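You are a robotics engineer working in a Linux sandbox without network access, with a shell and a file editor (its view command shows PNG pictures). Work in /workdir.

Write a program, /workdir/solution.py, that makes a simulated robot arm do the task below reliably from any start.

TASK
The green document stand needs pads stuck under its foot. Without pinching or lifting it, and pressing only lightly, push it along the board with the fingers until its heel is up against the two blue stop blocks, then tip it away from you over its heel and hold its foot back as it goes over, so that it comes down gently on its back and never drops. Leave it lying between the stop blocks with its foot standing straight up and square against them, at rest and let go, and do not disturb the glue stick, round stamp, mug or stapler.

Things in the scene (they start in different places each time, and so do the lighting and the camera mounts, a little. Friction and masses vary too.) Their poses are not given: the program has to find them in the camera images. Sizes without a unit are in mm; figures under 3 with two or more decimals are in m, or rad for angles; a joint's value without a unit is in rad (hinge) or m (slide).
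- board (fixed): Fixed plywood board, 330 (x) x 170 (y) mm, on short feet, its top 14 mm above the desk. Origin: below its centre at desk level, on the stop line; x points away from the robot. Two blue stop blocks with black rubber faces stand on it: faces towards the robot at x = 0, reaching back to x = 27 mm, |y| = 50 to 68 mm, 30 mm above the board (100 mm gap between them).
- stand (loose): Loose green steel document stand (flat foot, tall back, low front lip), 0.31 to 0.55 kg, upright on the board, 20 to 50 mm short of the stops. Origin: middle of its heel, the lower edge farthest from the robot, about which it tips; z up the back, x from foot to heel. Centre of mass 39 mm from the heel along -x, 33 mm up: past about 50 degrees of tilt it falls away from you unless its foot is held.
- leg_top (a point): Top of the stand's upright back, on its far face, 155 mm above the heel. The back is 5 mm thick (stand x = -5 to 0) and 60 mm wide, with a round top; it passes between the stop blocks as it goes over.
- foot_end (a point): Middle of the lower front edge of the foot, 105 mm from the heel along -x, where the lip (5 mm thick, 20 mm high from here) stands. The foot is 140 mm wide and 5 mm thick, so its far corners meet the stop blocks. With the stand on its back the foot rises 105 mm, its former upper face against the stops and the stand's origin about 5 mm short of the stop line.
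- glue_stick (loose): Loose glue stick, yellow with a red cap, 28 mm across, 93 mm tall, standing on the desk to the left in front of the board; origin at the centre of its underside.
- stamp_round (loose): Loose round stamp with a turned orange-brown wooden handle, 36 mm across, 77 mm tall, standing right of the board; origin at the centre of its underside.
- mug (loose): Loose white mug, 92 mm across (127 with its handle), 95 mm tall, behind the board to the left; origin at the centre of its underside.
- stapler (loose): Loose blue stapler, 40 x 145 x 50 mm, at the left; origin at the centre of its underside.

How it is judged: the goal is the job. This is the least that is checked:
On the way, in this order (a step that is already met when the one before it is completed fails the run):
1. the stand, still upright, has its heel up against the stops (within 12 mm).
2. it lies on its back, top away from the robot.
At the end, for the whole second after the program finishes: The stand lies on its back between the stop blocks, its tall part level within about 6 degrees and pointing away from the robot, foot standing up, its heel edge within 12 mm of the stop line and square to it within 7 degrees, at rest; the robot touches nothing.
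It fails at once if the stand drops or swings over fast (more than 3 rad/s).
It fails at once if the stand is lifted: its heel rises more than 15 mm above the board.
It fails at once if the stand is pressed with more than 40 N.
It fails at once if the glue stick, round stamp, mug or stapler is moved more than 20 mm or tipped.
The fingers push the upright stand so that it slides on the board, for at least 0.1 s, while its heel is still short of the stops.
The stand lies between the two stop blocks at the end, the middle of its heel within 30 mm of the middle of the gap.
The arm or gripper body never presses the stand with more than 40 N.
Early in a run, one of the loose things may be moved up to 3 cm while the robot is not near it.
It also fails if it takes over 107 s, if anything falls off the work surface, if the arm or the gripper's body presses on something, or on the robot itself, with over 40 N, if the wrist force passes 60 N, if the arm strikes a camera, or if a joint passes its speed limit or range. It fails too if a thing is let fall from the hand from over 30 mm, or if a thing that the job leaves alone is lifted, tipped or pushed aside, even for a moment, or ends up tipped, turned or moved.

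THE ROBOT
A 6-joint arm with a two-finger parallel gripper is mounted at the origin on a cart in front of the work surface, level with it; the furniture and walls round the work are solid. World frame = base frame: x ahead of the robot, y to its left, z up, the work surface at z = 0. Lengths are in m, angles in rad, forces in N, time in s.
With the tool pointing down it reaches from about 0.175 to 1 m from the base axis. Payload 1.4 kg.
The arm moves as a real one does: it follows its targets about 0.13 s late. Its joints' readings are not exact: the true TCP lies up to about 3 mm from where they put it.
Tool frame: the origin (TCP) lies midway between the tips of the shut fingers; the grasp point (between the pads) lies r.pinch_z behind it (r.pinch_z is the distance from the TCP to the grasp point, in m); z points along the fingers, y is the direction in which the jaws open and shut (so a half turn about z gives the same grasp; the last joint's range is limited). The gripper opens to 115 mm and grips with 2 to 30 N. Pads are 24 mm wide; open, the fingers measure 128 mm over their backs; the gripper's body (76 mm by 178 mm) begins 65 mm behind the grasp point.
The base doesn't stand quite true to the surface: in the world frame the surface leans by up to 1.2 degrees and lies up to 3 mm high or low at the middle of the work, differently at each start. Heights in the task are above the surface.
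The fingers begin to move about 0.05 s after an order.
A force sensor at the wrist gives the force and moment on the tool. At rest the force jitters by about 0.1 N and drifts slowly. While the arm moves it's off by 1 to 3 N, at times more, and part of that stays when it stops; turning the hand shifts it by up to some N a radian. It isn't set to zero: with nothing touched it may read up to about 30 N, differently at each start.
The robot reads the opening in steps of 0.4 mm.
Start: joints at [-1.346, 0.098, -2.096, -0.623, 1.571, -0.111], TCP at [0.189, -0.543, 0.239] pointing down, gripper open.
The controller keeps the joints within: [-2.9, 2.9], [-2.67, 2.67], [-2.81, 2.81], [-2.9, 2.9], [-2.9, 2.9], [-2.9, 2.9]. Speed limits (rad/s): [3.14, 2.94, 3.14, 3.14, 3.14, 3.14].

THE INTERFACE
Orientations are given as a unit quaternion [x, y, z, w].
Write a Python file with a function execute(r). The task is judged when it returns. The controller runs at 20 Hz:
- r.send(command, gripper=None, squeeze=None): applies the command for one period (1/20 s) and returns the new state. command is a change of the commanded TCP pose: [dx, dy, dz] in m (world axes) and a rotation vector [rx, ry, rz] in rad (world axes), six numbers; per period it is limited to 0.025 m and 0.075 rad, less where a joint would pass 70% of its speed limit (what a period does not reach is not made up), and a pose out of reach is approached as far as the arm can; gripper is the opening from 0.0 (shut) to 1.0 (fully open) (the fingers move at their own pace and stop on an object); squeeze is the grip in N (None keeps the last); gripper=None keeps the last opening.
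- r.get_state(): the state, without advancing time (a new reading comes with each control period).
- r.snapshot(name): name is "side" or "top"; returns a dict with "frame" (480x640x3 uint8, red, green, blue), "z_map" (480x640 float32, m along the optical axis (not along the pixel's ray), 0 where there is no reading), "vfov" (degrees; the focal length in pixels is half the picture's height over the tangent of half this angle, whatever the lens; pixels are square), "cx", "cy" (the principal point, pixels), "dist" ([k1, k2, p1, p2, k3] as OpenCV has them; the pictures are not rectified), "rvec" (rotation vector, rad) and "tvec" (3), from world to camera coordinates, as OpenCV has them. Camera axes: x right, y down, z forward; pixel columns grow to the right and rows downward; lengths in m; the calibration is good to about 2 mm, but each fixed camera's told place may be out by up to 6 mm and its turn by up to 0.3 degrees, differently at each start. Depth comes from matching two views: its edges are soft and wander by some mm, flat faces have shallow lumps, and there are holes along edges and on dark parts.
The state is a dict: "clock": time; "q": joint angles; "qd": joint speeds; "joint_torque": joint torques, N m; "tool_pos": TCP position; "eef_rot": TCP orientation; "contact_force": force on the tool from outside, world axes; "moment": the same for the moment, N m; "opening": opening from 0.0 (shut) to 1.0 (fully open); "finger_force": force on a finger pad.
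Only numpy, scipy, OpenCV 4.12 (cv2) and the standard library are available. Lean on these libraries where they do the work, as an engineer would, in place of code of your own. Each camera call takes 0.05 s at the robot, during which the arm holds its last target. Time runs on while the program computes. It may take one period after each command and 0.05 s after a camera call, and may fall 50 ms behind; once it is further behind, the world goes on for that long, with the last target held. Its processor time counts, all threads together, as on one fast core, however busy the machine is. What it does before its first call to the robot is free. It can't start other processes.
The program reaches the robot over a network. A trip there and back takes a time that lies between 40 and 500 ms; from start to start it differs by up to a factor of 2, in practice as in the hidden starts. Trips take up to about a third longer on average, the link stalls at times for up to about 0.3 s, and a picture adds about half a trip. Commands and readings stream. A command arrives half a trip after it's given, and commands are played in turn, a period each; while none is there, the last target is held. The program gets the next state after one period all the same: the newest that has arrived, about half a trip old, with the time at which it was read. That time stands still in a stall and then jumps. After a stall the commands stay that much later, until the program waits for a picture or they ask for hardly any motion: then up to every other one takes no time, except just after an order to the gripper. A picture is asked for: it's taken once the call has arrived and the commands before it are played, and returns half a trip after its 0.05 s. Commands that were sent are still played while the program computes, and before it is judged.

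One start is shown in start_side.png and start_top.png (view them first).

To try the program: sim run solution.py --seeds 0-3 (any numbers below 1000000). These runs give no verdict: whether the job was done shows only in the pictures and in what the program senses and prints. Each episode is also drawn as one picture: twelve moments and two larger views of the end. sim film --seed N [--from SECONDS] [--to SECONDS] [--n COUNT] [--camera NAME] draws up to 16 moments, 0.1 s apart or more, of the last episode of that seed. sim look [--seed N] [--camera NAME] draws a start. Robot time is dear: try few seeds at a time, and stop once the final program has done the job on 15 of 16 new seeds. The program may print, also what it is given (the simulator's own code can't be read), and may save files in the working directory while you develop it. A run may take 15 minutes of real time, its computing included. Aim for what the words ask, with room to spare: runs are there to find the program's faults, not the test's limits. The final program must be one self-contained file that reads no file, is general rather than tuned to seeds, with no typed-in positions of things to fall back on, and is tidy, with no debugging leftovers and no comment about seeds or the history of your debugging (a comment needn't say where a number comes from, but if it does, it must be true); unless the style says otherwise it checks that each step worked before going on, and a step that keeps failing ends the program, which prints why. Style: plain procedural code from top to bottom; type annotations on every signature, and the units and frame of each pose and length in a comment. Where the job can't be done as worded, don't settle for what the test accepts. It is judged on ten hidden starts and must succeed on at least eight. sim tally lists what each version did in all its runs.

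View /workdir/start_side.png

View /workdir/start_top.png

```bash
cd /workdir; ls -la; sim --help; sim run --help; sim film --help; sim look --help; python3 -V; nproc
```

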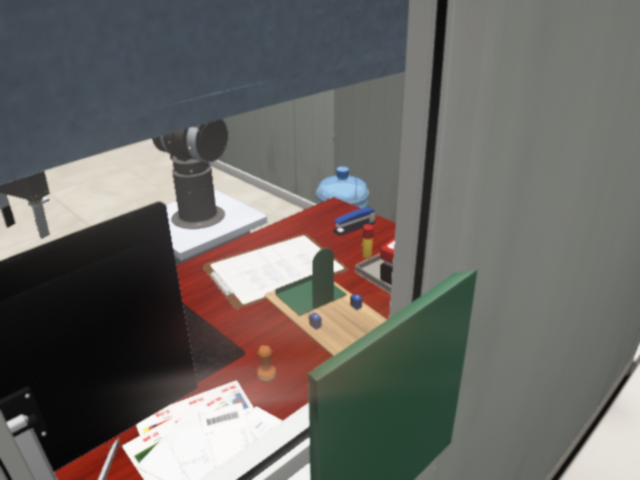

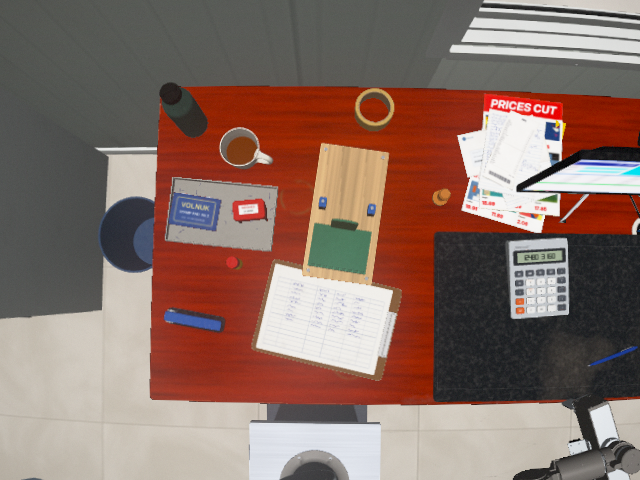

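```text
total 748
drwxr-xr-x  3 agent agent   4096 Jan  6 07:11 .
drwxr-xr-x 23 root  root    4096 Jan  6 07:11 ..
drwxr-xr-x  2 agent agent   4096 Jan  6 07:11 pics
-rw-r--r--  1 agent agent 303631 Jan  1  1970 start_side.png
-rw-r--r--  1 agent agent 443235 Jan  1  1970 start_top.png
usage: sim [-h] {run,look,film,tally} ...

positional arguments:
  {run,look,film,tally}

options:
  -h, --help            show this help message and exit
usage: sim run [-h] [--seeds SEEDS] [--film] program

positional arguments:
  program

options:
  -h, --help     show this help message and exit
  --seeds SEEDS
  --film
usage: sim film [-h] [--seed SEED] [--from START] [--to STOP] [--n N]
                [--camera CAMERA]

options:
  -h, --help       show this help message and exit
  --seed SEED
  --from START
  --to STOP
  --n N
  --camera CAMERA
usage: sim look [-h] [--seed SEED] [--camera CAMERA]

options:
  -h, --help       show this help message and exit
  --seed SEED
  --camera CAMERA
Python 3.13.15
4
```

```bash
cd /workdir; mkdir -p data; cat > cap.py <<'E'
import numpy as np, pickle, time, os
def execute(r):
    s=r.get_state(); print(s, r.pinch_z)
    d={'s':s}
    for n in ['top','side']:
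        d[n]=[r.snapshot(n) for _ in range(3)]
        print(r.get_state()['clock'])
    print({k:v for k,v in d['top'][0].items() if k not in('frame','z_map')})
    print({k:v for k,v in d['side'][0].items() if k not in('frame','z_map')})
    pickle.dump(d,open('/workdir/data/c%d.pkl'%int(time.time()*1000),'wb'))
E
sim run cap.py --seeds 0-3; ls data pics; sim tally
```

```text
seed 0: ran (3.27 s)
  peaks (forces smoothed over 0.04 s; joint_speed as a share of its limit): {'wrist_N': 0.02, 'joint_speed': 0.0}
  printed:
    {'clock': 0.0, 'q': array([-1.34639822,  0.09857533, -2.09572092, -0.62241598,  1.57080176,
           -0.11140407]), 'qd': array([ 0.00047056, -0.00041169, -0.00103609, -0.00146881, -0.00126971,
            0.00013693]), 'joint_torque': array([-1.01821906e-01, -1.73668253e+01,  1.53406510e+01, -2.29515141e+00,
           -4.36440606e-03,  1.47737384e-03]), 'tool_pos': array([ 0.18944936, -0.54277637,  0.23806083]), 'eef_rot': array([ 8.15330073e-01, -5.78996182e-01, -4.02448397e-04, -3.63007167e-04]), 'contact_force': array([  8.424249  ,  16.30845941, -27.3241355 ]), 'moment': array([ 0.54623366, -0.02558797,  0.15470854]), 'finger_force': 0.0, 'opening': 0.999218071242398} 0.0115
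    0.8917
    1.875
    {'vfov': 44.26867851385126, 'cx': 319.5087214953275, 'cy': 239.92415502536696, 'dist': array([-0.1692212,  0.       ,  0.       ,  0.       ,  0.       ]), 'rvec': array([ 2.17175386, -2.16690876,  0.09054558]), 'tvec': array([0.01860147, 0.60591237, 1.38251012])}
    {'vfov': 47.009788341923, 'cx': 326.547652283282, 'cy': 248.0475549500215, 'dist': array([-0.15405761,  0.        ,  0.        ,  0.        ,  0.        ]), 'rvec': array([ 1.97072574,  0.79531992, -0.47463028]), 'tvec': array([-0.40425787, -0.08658724,  1.72369685])}
seed 1: ran (2.59 s)
  peaks (forces smoothed over 0.04 s; joint_speed as a share of its limit): {'wrist_N': 0.02, 'joint_speed': 0.0}
  printed:
    {'clock': 0.0, 'q': array([-1.34640829,  0.09858375, -2.09715856, -0.6224234 ,  1.57079558,
           -0.11139893]), 'qd': array([-0.00015323,  0.00017786, -0.00085033,  0.00032624,  0.00095024,
            0.00102133]), 'joint_torque': array([ 2.82363327e-01, -1.75776547e+01,  1.41370549e+01, -2.28572438e+00,
            1.31816950e-02,  3.69211326e-03]), 'tool_pos': array([ 0.18929203, -0.54211873,  0.23729786]), 'eef_rot': array([ 0.81532514, -0.579002  , -0.00094105, -0.00083981]), 'contact_force': array([  2.46093842, -15.46387318,  -7.0436461 ]), 'moment': array([0.05443377, 0.00331221, 0.03395492]), 'finger_force': 0.0, 'opening': 0.999218071242398} 0.0115
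    0.5917
    1.2333
    {'vfov': 44.26867851385126, 'cx': 319.5087214953275, 'cy': 239.92415502536696, 'dist': array([-0.1692212,  0.       ,  0.       ,  0.       ,  0.       ]), 'rvec': array([ 2.17753111, -2.21930509,  0.06522037]), 'tvec': array([0.01325726, 0.57134016, 1.39930996])}
    {'vfov': 47.009788341923, 'cx': 326.547652283282, 'cy': 248.0475549500215, 'dist': array([-0.15405761,  0.        ,  0.        ,  0.        ,  0.        ]), 'rvec': array([ 1.99102174,  0.81858783, -0.49265559]), 'tvec': array([-0.39382058, -0.11814165,  1.74961592])}
seed 2: ran (2.96 s)
  peaks (forces smoothed over 0.04 s; joint_speed as a share of its limit): {'wrist_N': 0.03, 'joint_speed': 0.0}
  printed:
    {'clock': 0.0, 'q': array([-1.34639123,  0.0979182 , -2.09716778, -0.62241349,  1.57080223,
           -0.11139754]), 'qd': array([-0.00011694, -0.00032094,  0.00072075,  0.00072112,  0.00048029,
           -0.00074355]), 'joint_torque': array([-1.91486972e-01, -2.07210994e+01,  1.42354714e+01, -2.29692898e+00,
           -7.35674790e-03, -2.83514511e-03]), 'tool_pos': array([ 0.18930706, -0.54213453,  0.23767113]), 'eef_rot': array([ 8.15329964e-01, -5.78995828e-01, -6.97759367e-04, -6.27003446e-04]), 'contact_force': array([ -0.62881283,  -5.9613147 , -23.4266244 ]), 'moment': array([ 0.13264977, -0.35144231,  0.08804644]), 'finger_force': 0.0, 'opening': 0.999218071242398} 0.0115
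    0.75
    1.5833
    {'vfov': 44.26867851385126, 'cx': 319.5087214953275, 'cy': 239.92415502536696, 'dist': array([-0.1692212,  0.       ,  0.       ,  0.       ,  0.       ]), 'rvec': array([ 2.13195713, -2.19740104,  0.08167588]), 'tvec': array([0.02564254, 0.5889668 , 1.40430664])}
    {'vfov': 47.009788341923, 'cx': 326.547652283282, 'cy': 248.0475549500215, 'dist': array([-0.15405761,  0.        ,  0.        ,  0.        ,  0.        ]), 'rvec': array([ 1.97311073,  0.79031405, -0.45769615]), 'tvec': array([-0.44071005, -0.08635064,  1.73874117])}
seed 3: ran (2.66 s)
  peaks (forces smoothed over 0.04 s; joint_speed as a share of its limit): {'wrist_N': 0.02, 'joint_speed': 0.0}
  printed:
    {'clock': 0.0, 'q': array([-1.34638747,  0.09858385, -2.09715817, -0.62243488,  1.57081203,
           -0.1114    ]), 'qd': array([-0.00041687,  0.00051468,  0.00025667, -0.0001825 , -0.00037554,
           -0.00039889]), 'joint_torque': array([-3.64593049e-01, -1.76195605e+01,  1.41206202e+01, -2.28205370e+00,
           -1.57230592e-02, -7.45217807e-04]), 'tool_pos': array([ 0.1893073 , -0.54211656,  0.23729993]), 'eef_rot': array([ 0.81533148, -0.57899309, -0.0009312 , -0.00084202]), 'contact_force': array([ 7.67231002, -0.07080128,  0.63846232]), 'moment': array([-0.01789745, -0.09660401,  0.07218142]), 'finger_force': 0.0, 'opening': 0.999218071242398} 0.0115
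    0.625
    1.3
    {'vfov': 44.26867851385126, 'cx': 319.5087214953275, 'cy': 239.92415502536696, 'dist': array([-0.1692212,  0.       ,  0.       ,  0.       ,  0.       ]), 'rvec': array([ 2.15398822, -2.18178198,  0.09462046]), 'tvec': array([0.01467314, 0.58358876, 1.39485367])}
    {'vfov': 47.009788341923, 'cx': 326.547652283282, 'cy': 248.0475549500215, 'dist': array([-0.15405761,  0.        ,  0.        ,  0.        ,  0.        ]), 'rvec': array([ 1.99015193,  0.82860333, -0.40925133]), 'tvec': array([-0.43976863, -0.13787438,  1.71156182])}
4 run
data:
c1799219567291.pkl
c1799219568050.pkl
c1799219568500.pkl
c1799219569376.pkl

pics:
version 1, cap.py: 4 runs, on seeds 0-3; peak wrist force 0 N, highest fall 0 mm, largest shift of a thing to be left alone 0 mm
The program as it stands hasn't run.
```

```bash
cd /workdir; cat > v.py <<'E'
import numpy as np, pickle, glob, cv2
from scipy.spatial.transform import Rotation as R
def cloud(s):
    h,w=s['z_map'].shape
    f=h/2/np.tan(np.radians(s['vfov'])/2)
    K=np.array([[f,0,s['cx']],[0,f,s['cy']],[0,0,1]])
    uv=np.stack(np.meshgrid(np.arange(w),np.arange(h)),-1).reshape(-1,1,2).astype(np.float64)
    n=cv2.undistortPoints(uv,K,s['dist']).reshape(h,w,2)
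    z=s['z_map'][...,None]
    pc=np.concatenate([n*z,z],-1)
    Rm=R.from_rotvec(s['rvec']).as_matrix()
    return (pc-s['tvec'])@Rm, -Rm.T@s['tvec']
if __name__=='__main__':
  rows=[];rows2=[]
  for f in sorted(glob.glob('data/c*.pkl')):
    d=pickle.load(open(f,'rb'))
    s=d['top'][0];P,c=cloud(s);print(c)
    a=s['frame'][120:310,260:430,::-1]
    z=np.clip((P[120:310,260:430,2]+0.01)/0.06*255,0,255).astype(np.uint8)
    z=cv2.applyColorMap(z,cv2.COLORMAP_JET); z[s['z_map'][120:310,260:430]==0]=0
    rows.append(np.vstack([cv2.resize(x,None,fx=3,fy=3,interpolation=cv2.INTER_NEAREST) for x in (a,z)]))
    s=d['side'][0];P,c=cloud(s);print(c)
    a=s['frame'][210:380,240:410,::-1]
    z=np.clip((P[210:380,240:410,2]+0.01)/0.2*255,0,255).astype(np.uint8)
    z=cv2.applyColorMap(z,cv2.COLORMAP_JET); z[s['z_map'][210:380,240:410]==0]=0
    rows2.append(np.vstack([cv2.resize(x,None,fx=3,fy=3,interpolation=cv2.INTER_NEAREST) for x in (a,z)]))
  cv2.imwrite('t.png',np.hstack(rows));cv2.imwrite('s.png',np.hstack(rows2))
E
python3 v.py; python3 -c "import matplotlib; print(1)"; python3 -c "import mujoco"; sim look --seed 1; ls pics
```

View /workdir/t.png

View /workdir/s.png

```text
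[0.49794348 0.01329939 1.42707712]
[ 1.40052367 -0.80058424  0.79234228]
[ 0.44711624 -0.00454539  1.44446333]
[ 1.35342799 -0.81357898  0.80509103]
[ 0.4554784  -0.01596183  1.45323819]
[ 1.38956731 -0.81755214  0.79095754]
[0.47504292 0.00647792 1.43286506]
[ 1.36997402 -0.8151342   0.77510002]
picture: /workdir/pics/look_1.png
look_1.png
Traceback (most recent call last):
  File "<string>", line 1, in <module>
    import matplotlib; print(1)
    ^^^^^^^^^^^^^^^^^
ModuleNotFoundError: No module named 'matplotlib'
```

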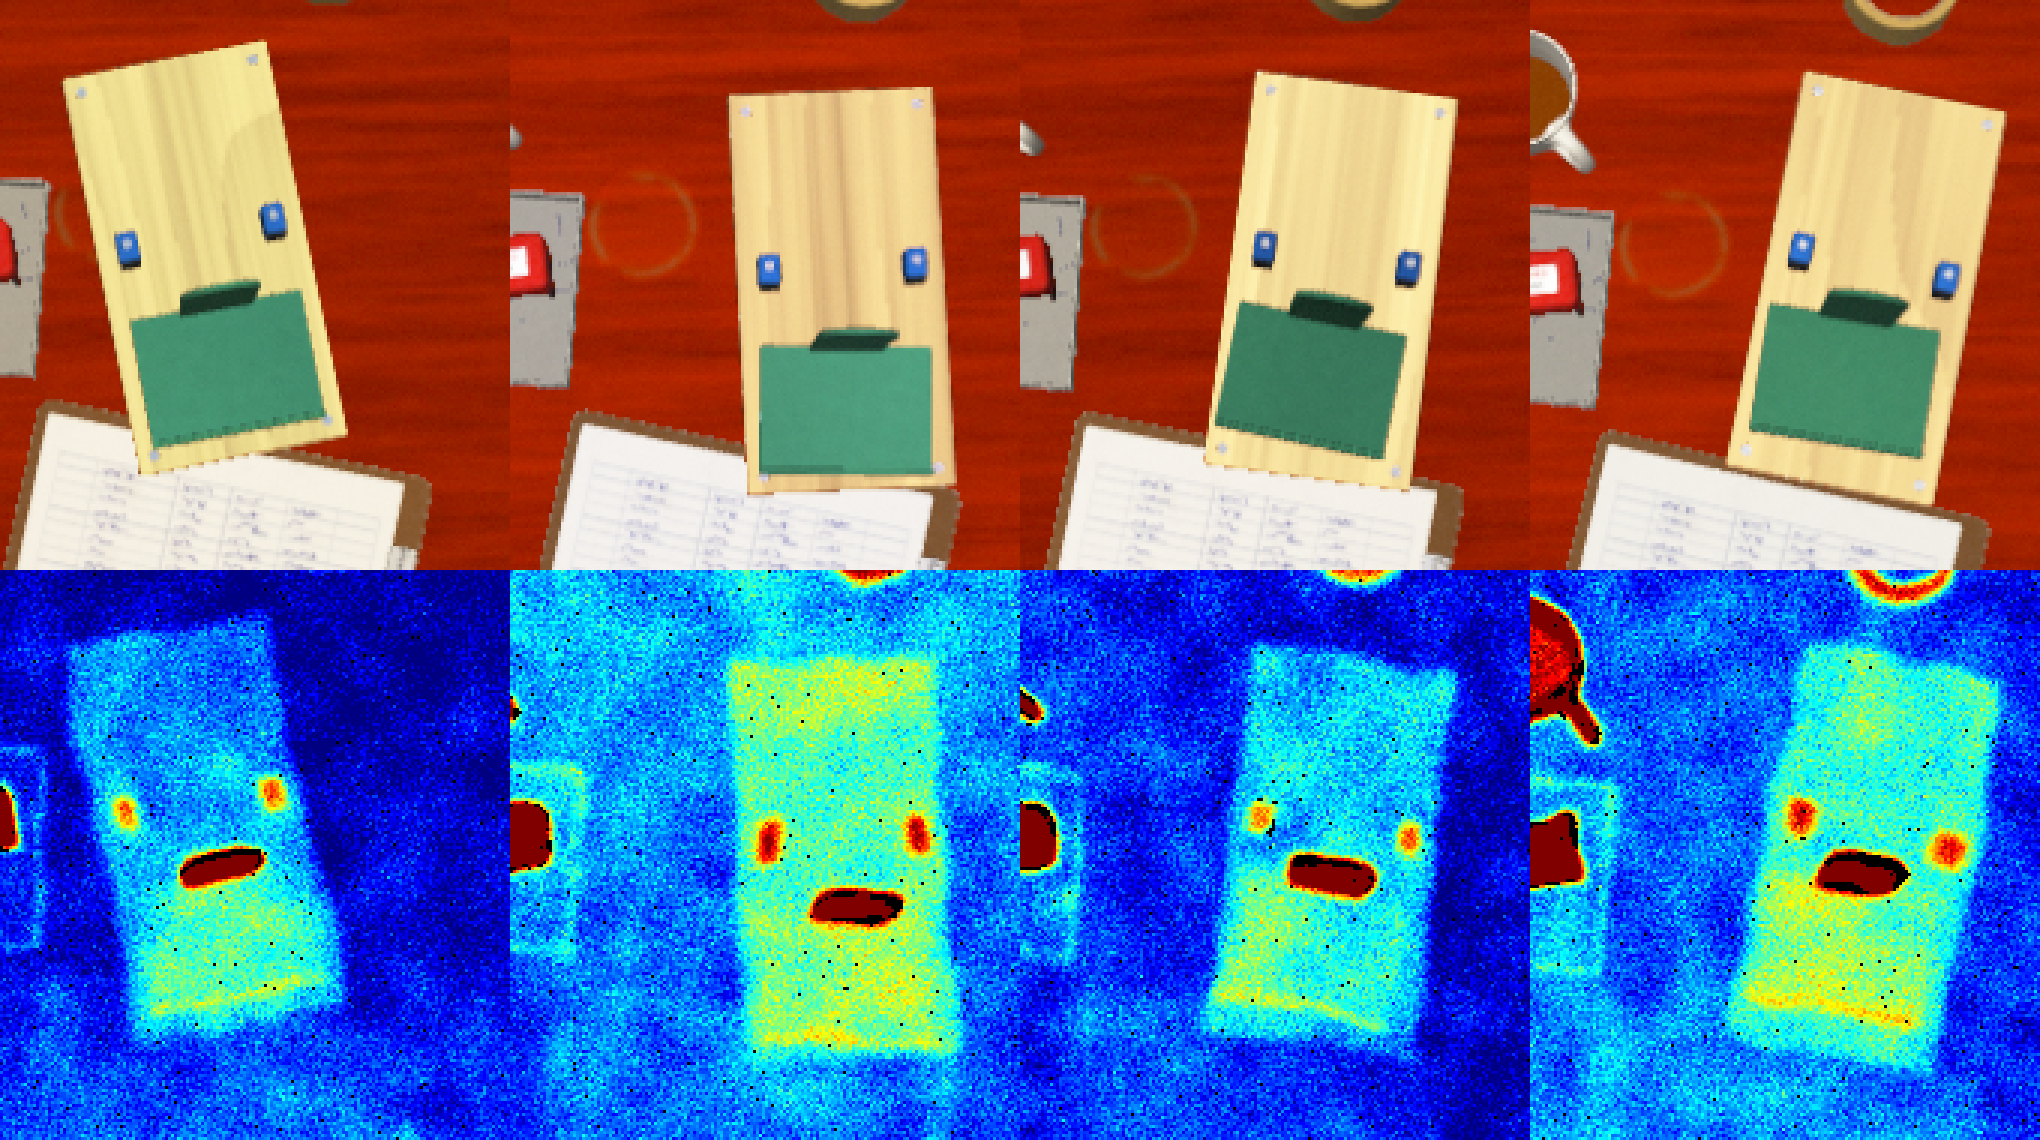

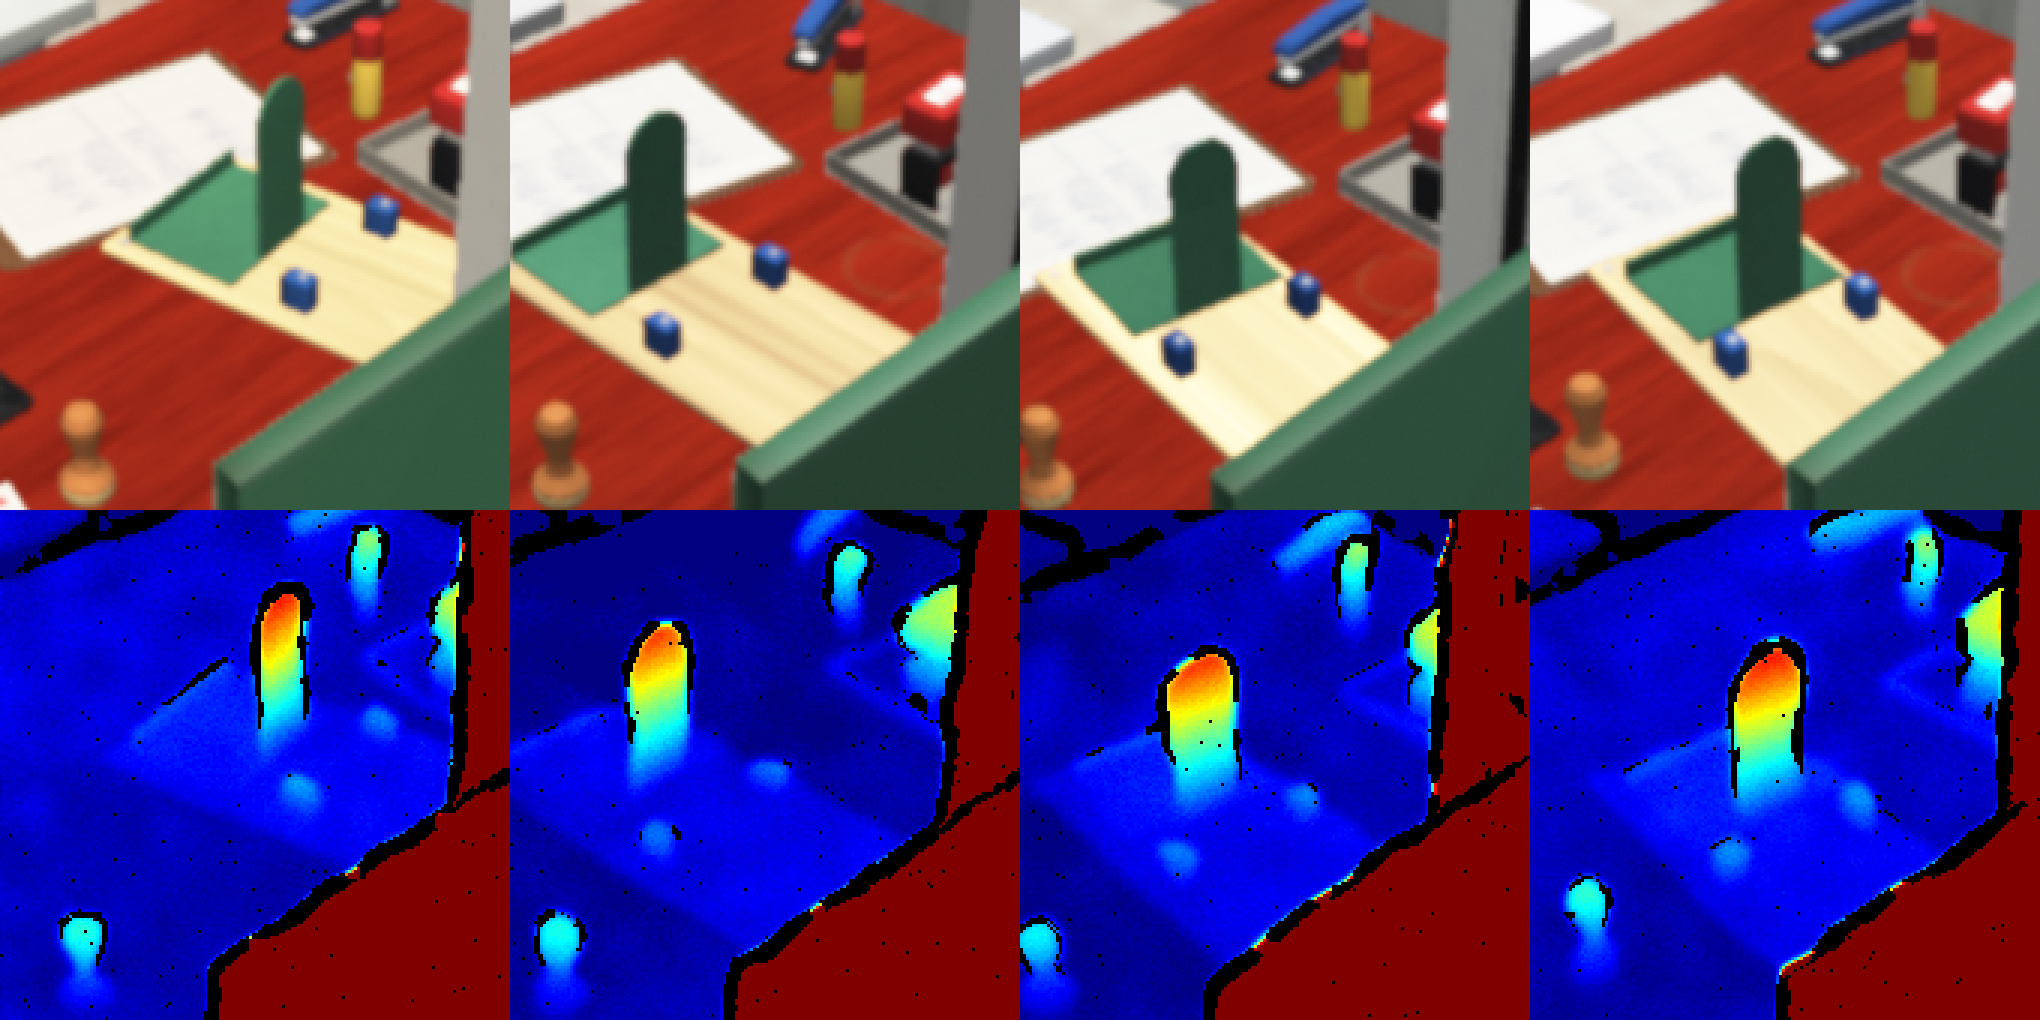

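View /workdir/pics/look_1.png

```bash
cd /workdir; sim look --seed 1 --camera foo; cat > v2.py <<'E'
from v import *
d=pickle.load(open(sorted(glob.glob('data/c*.pkl'))[0],'rb'))
img=np.zeros((800,800),np.float32)-1
for n in ['top','side']:
    s=d[n][0];P,c=cloud(s);P=P[s['z_map']>0]
    i=((1.5-P[:,0])*400).astype(int);j=((0.8-P[:,1])*400).astype(int)
    ok=(i>=0)&(i<800)&(j>=0)&(j<800)
    np.maximum.at(img,(i[ok],j[ok]),P[ok,2])
o=cv2.applyColorMap(np.clip((img+0.1)/1.0*255,0,255).astype(np.uint8),cv2.COLORMAP_JET);o[img<-0.1]=0
for x in np.arange(-0.4,1.5,0.2): cv2.putText(o,'%.1f'%x,(0,int((1.5-x)*400)),0,0.4,(255,255,255))
for y in np.arange(-1.0,0.8,0.2): cv2.putText(o,'%.1f'%y,(int((0.8-y)*400),790),0,0.4,(255,255,255))
cv2.imwrite('h.png',o)
E
python3 v2.py
```

View /workdir/h.png

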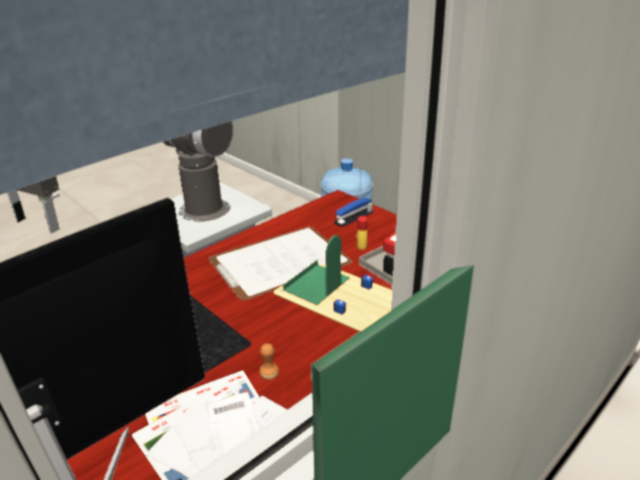

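```text
refused: cameras: side, top
```

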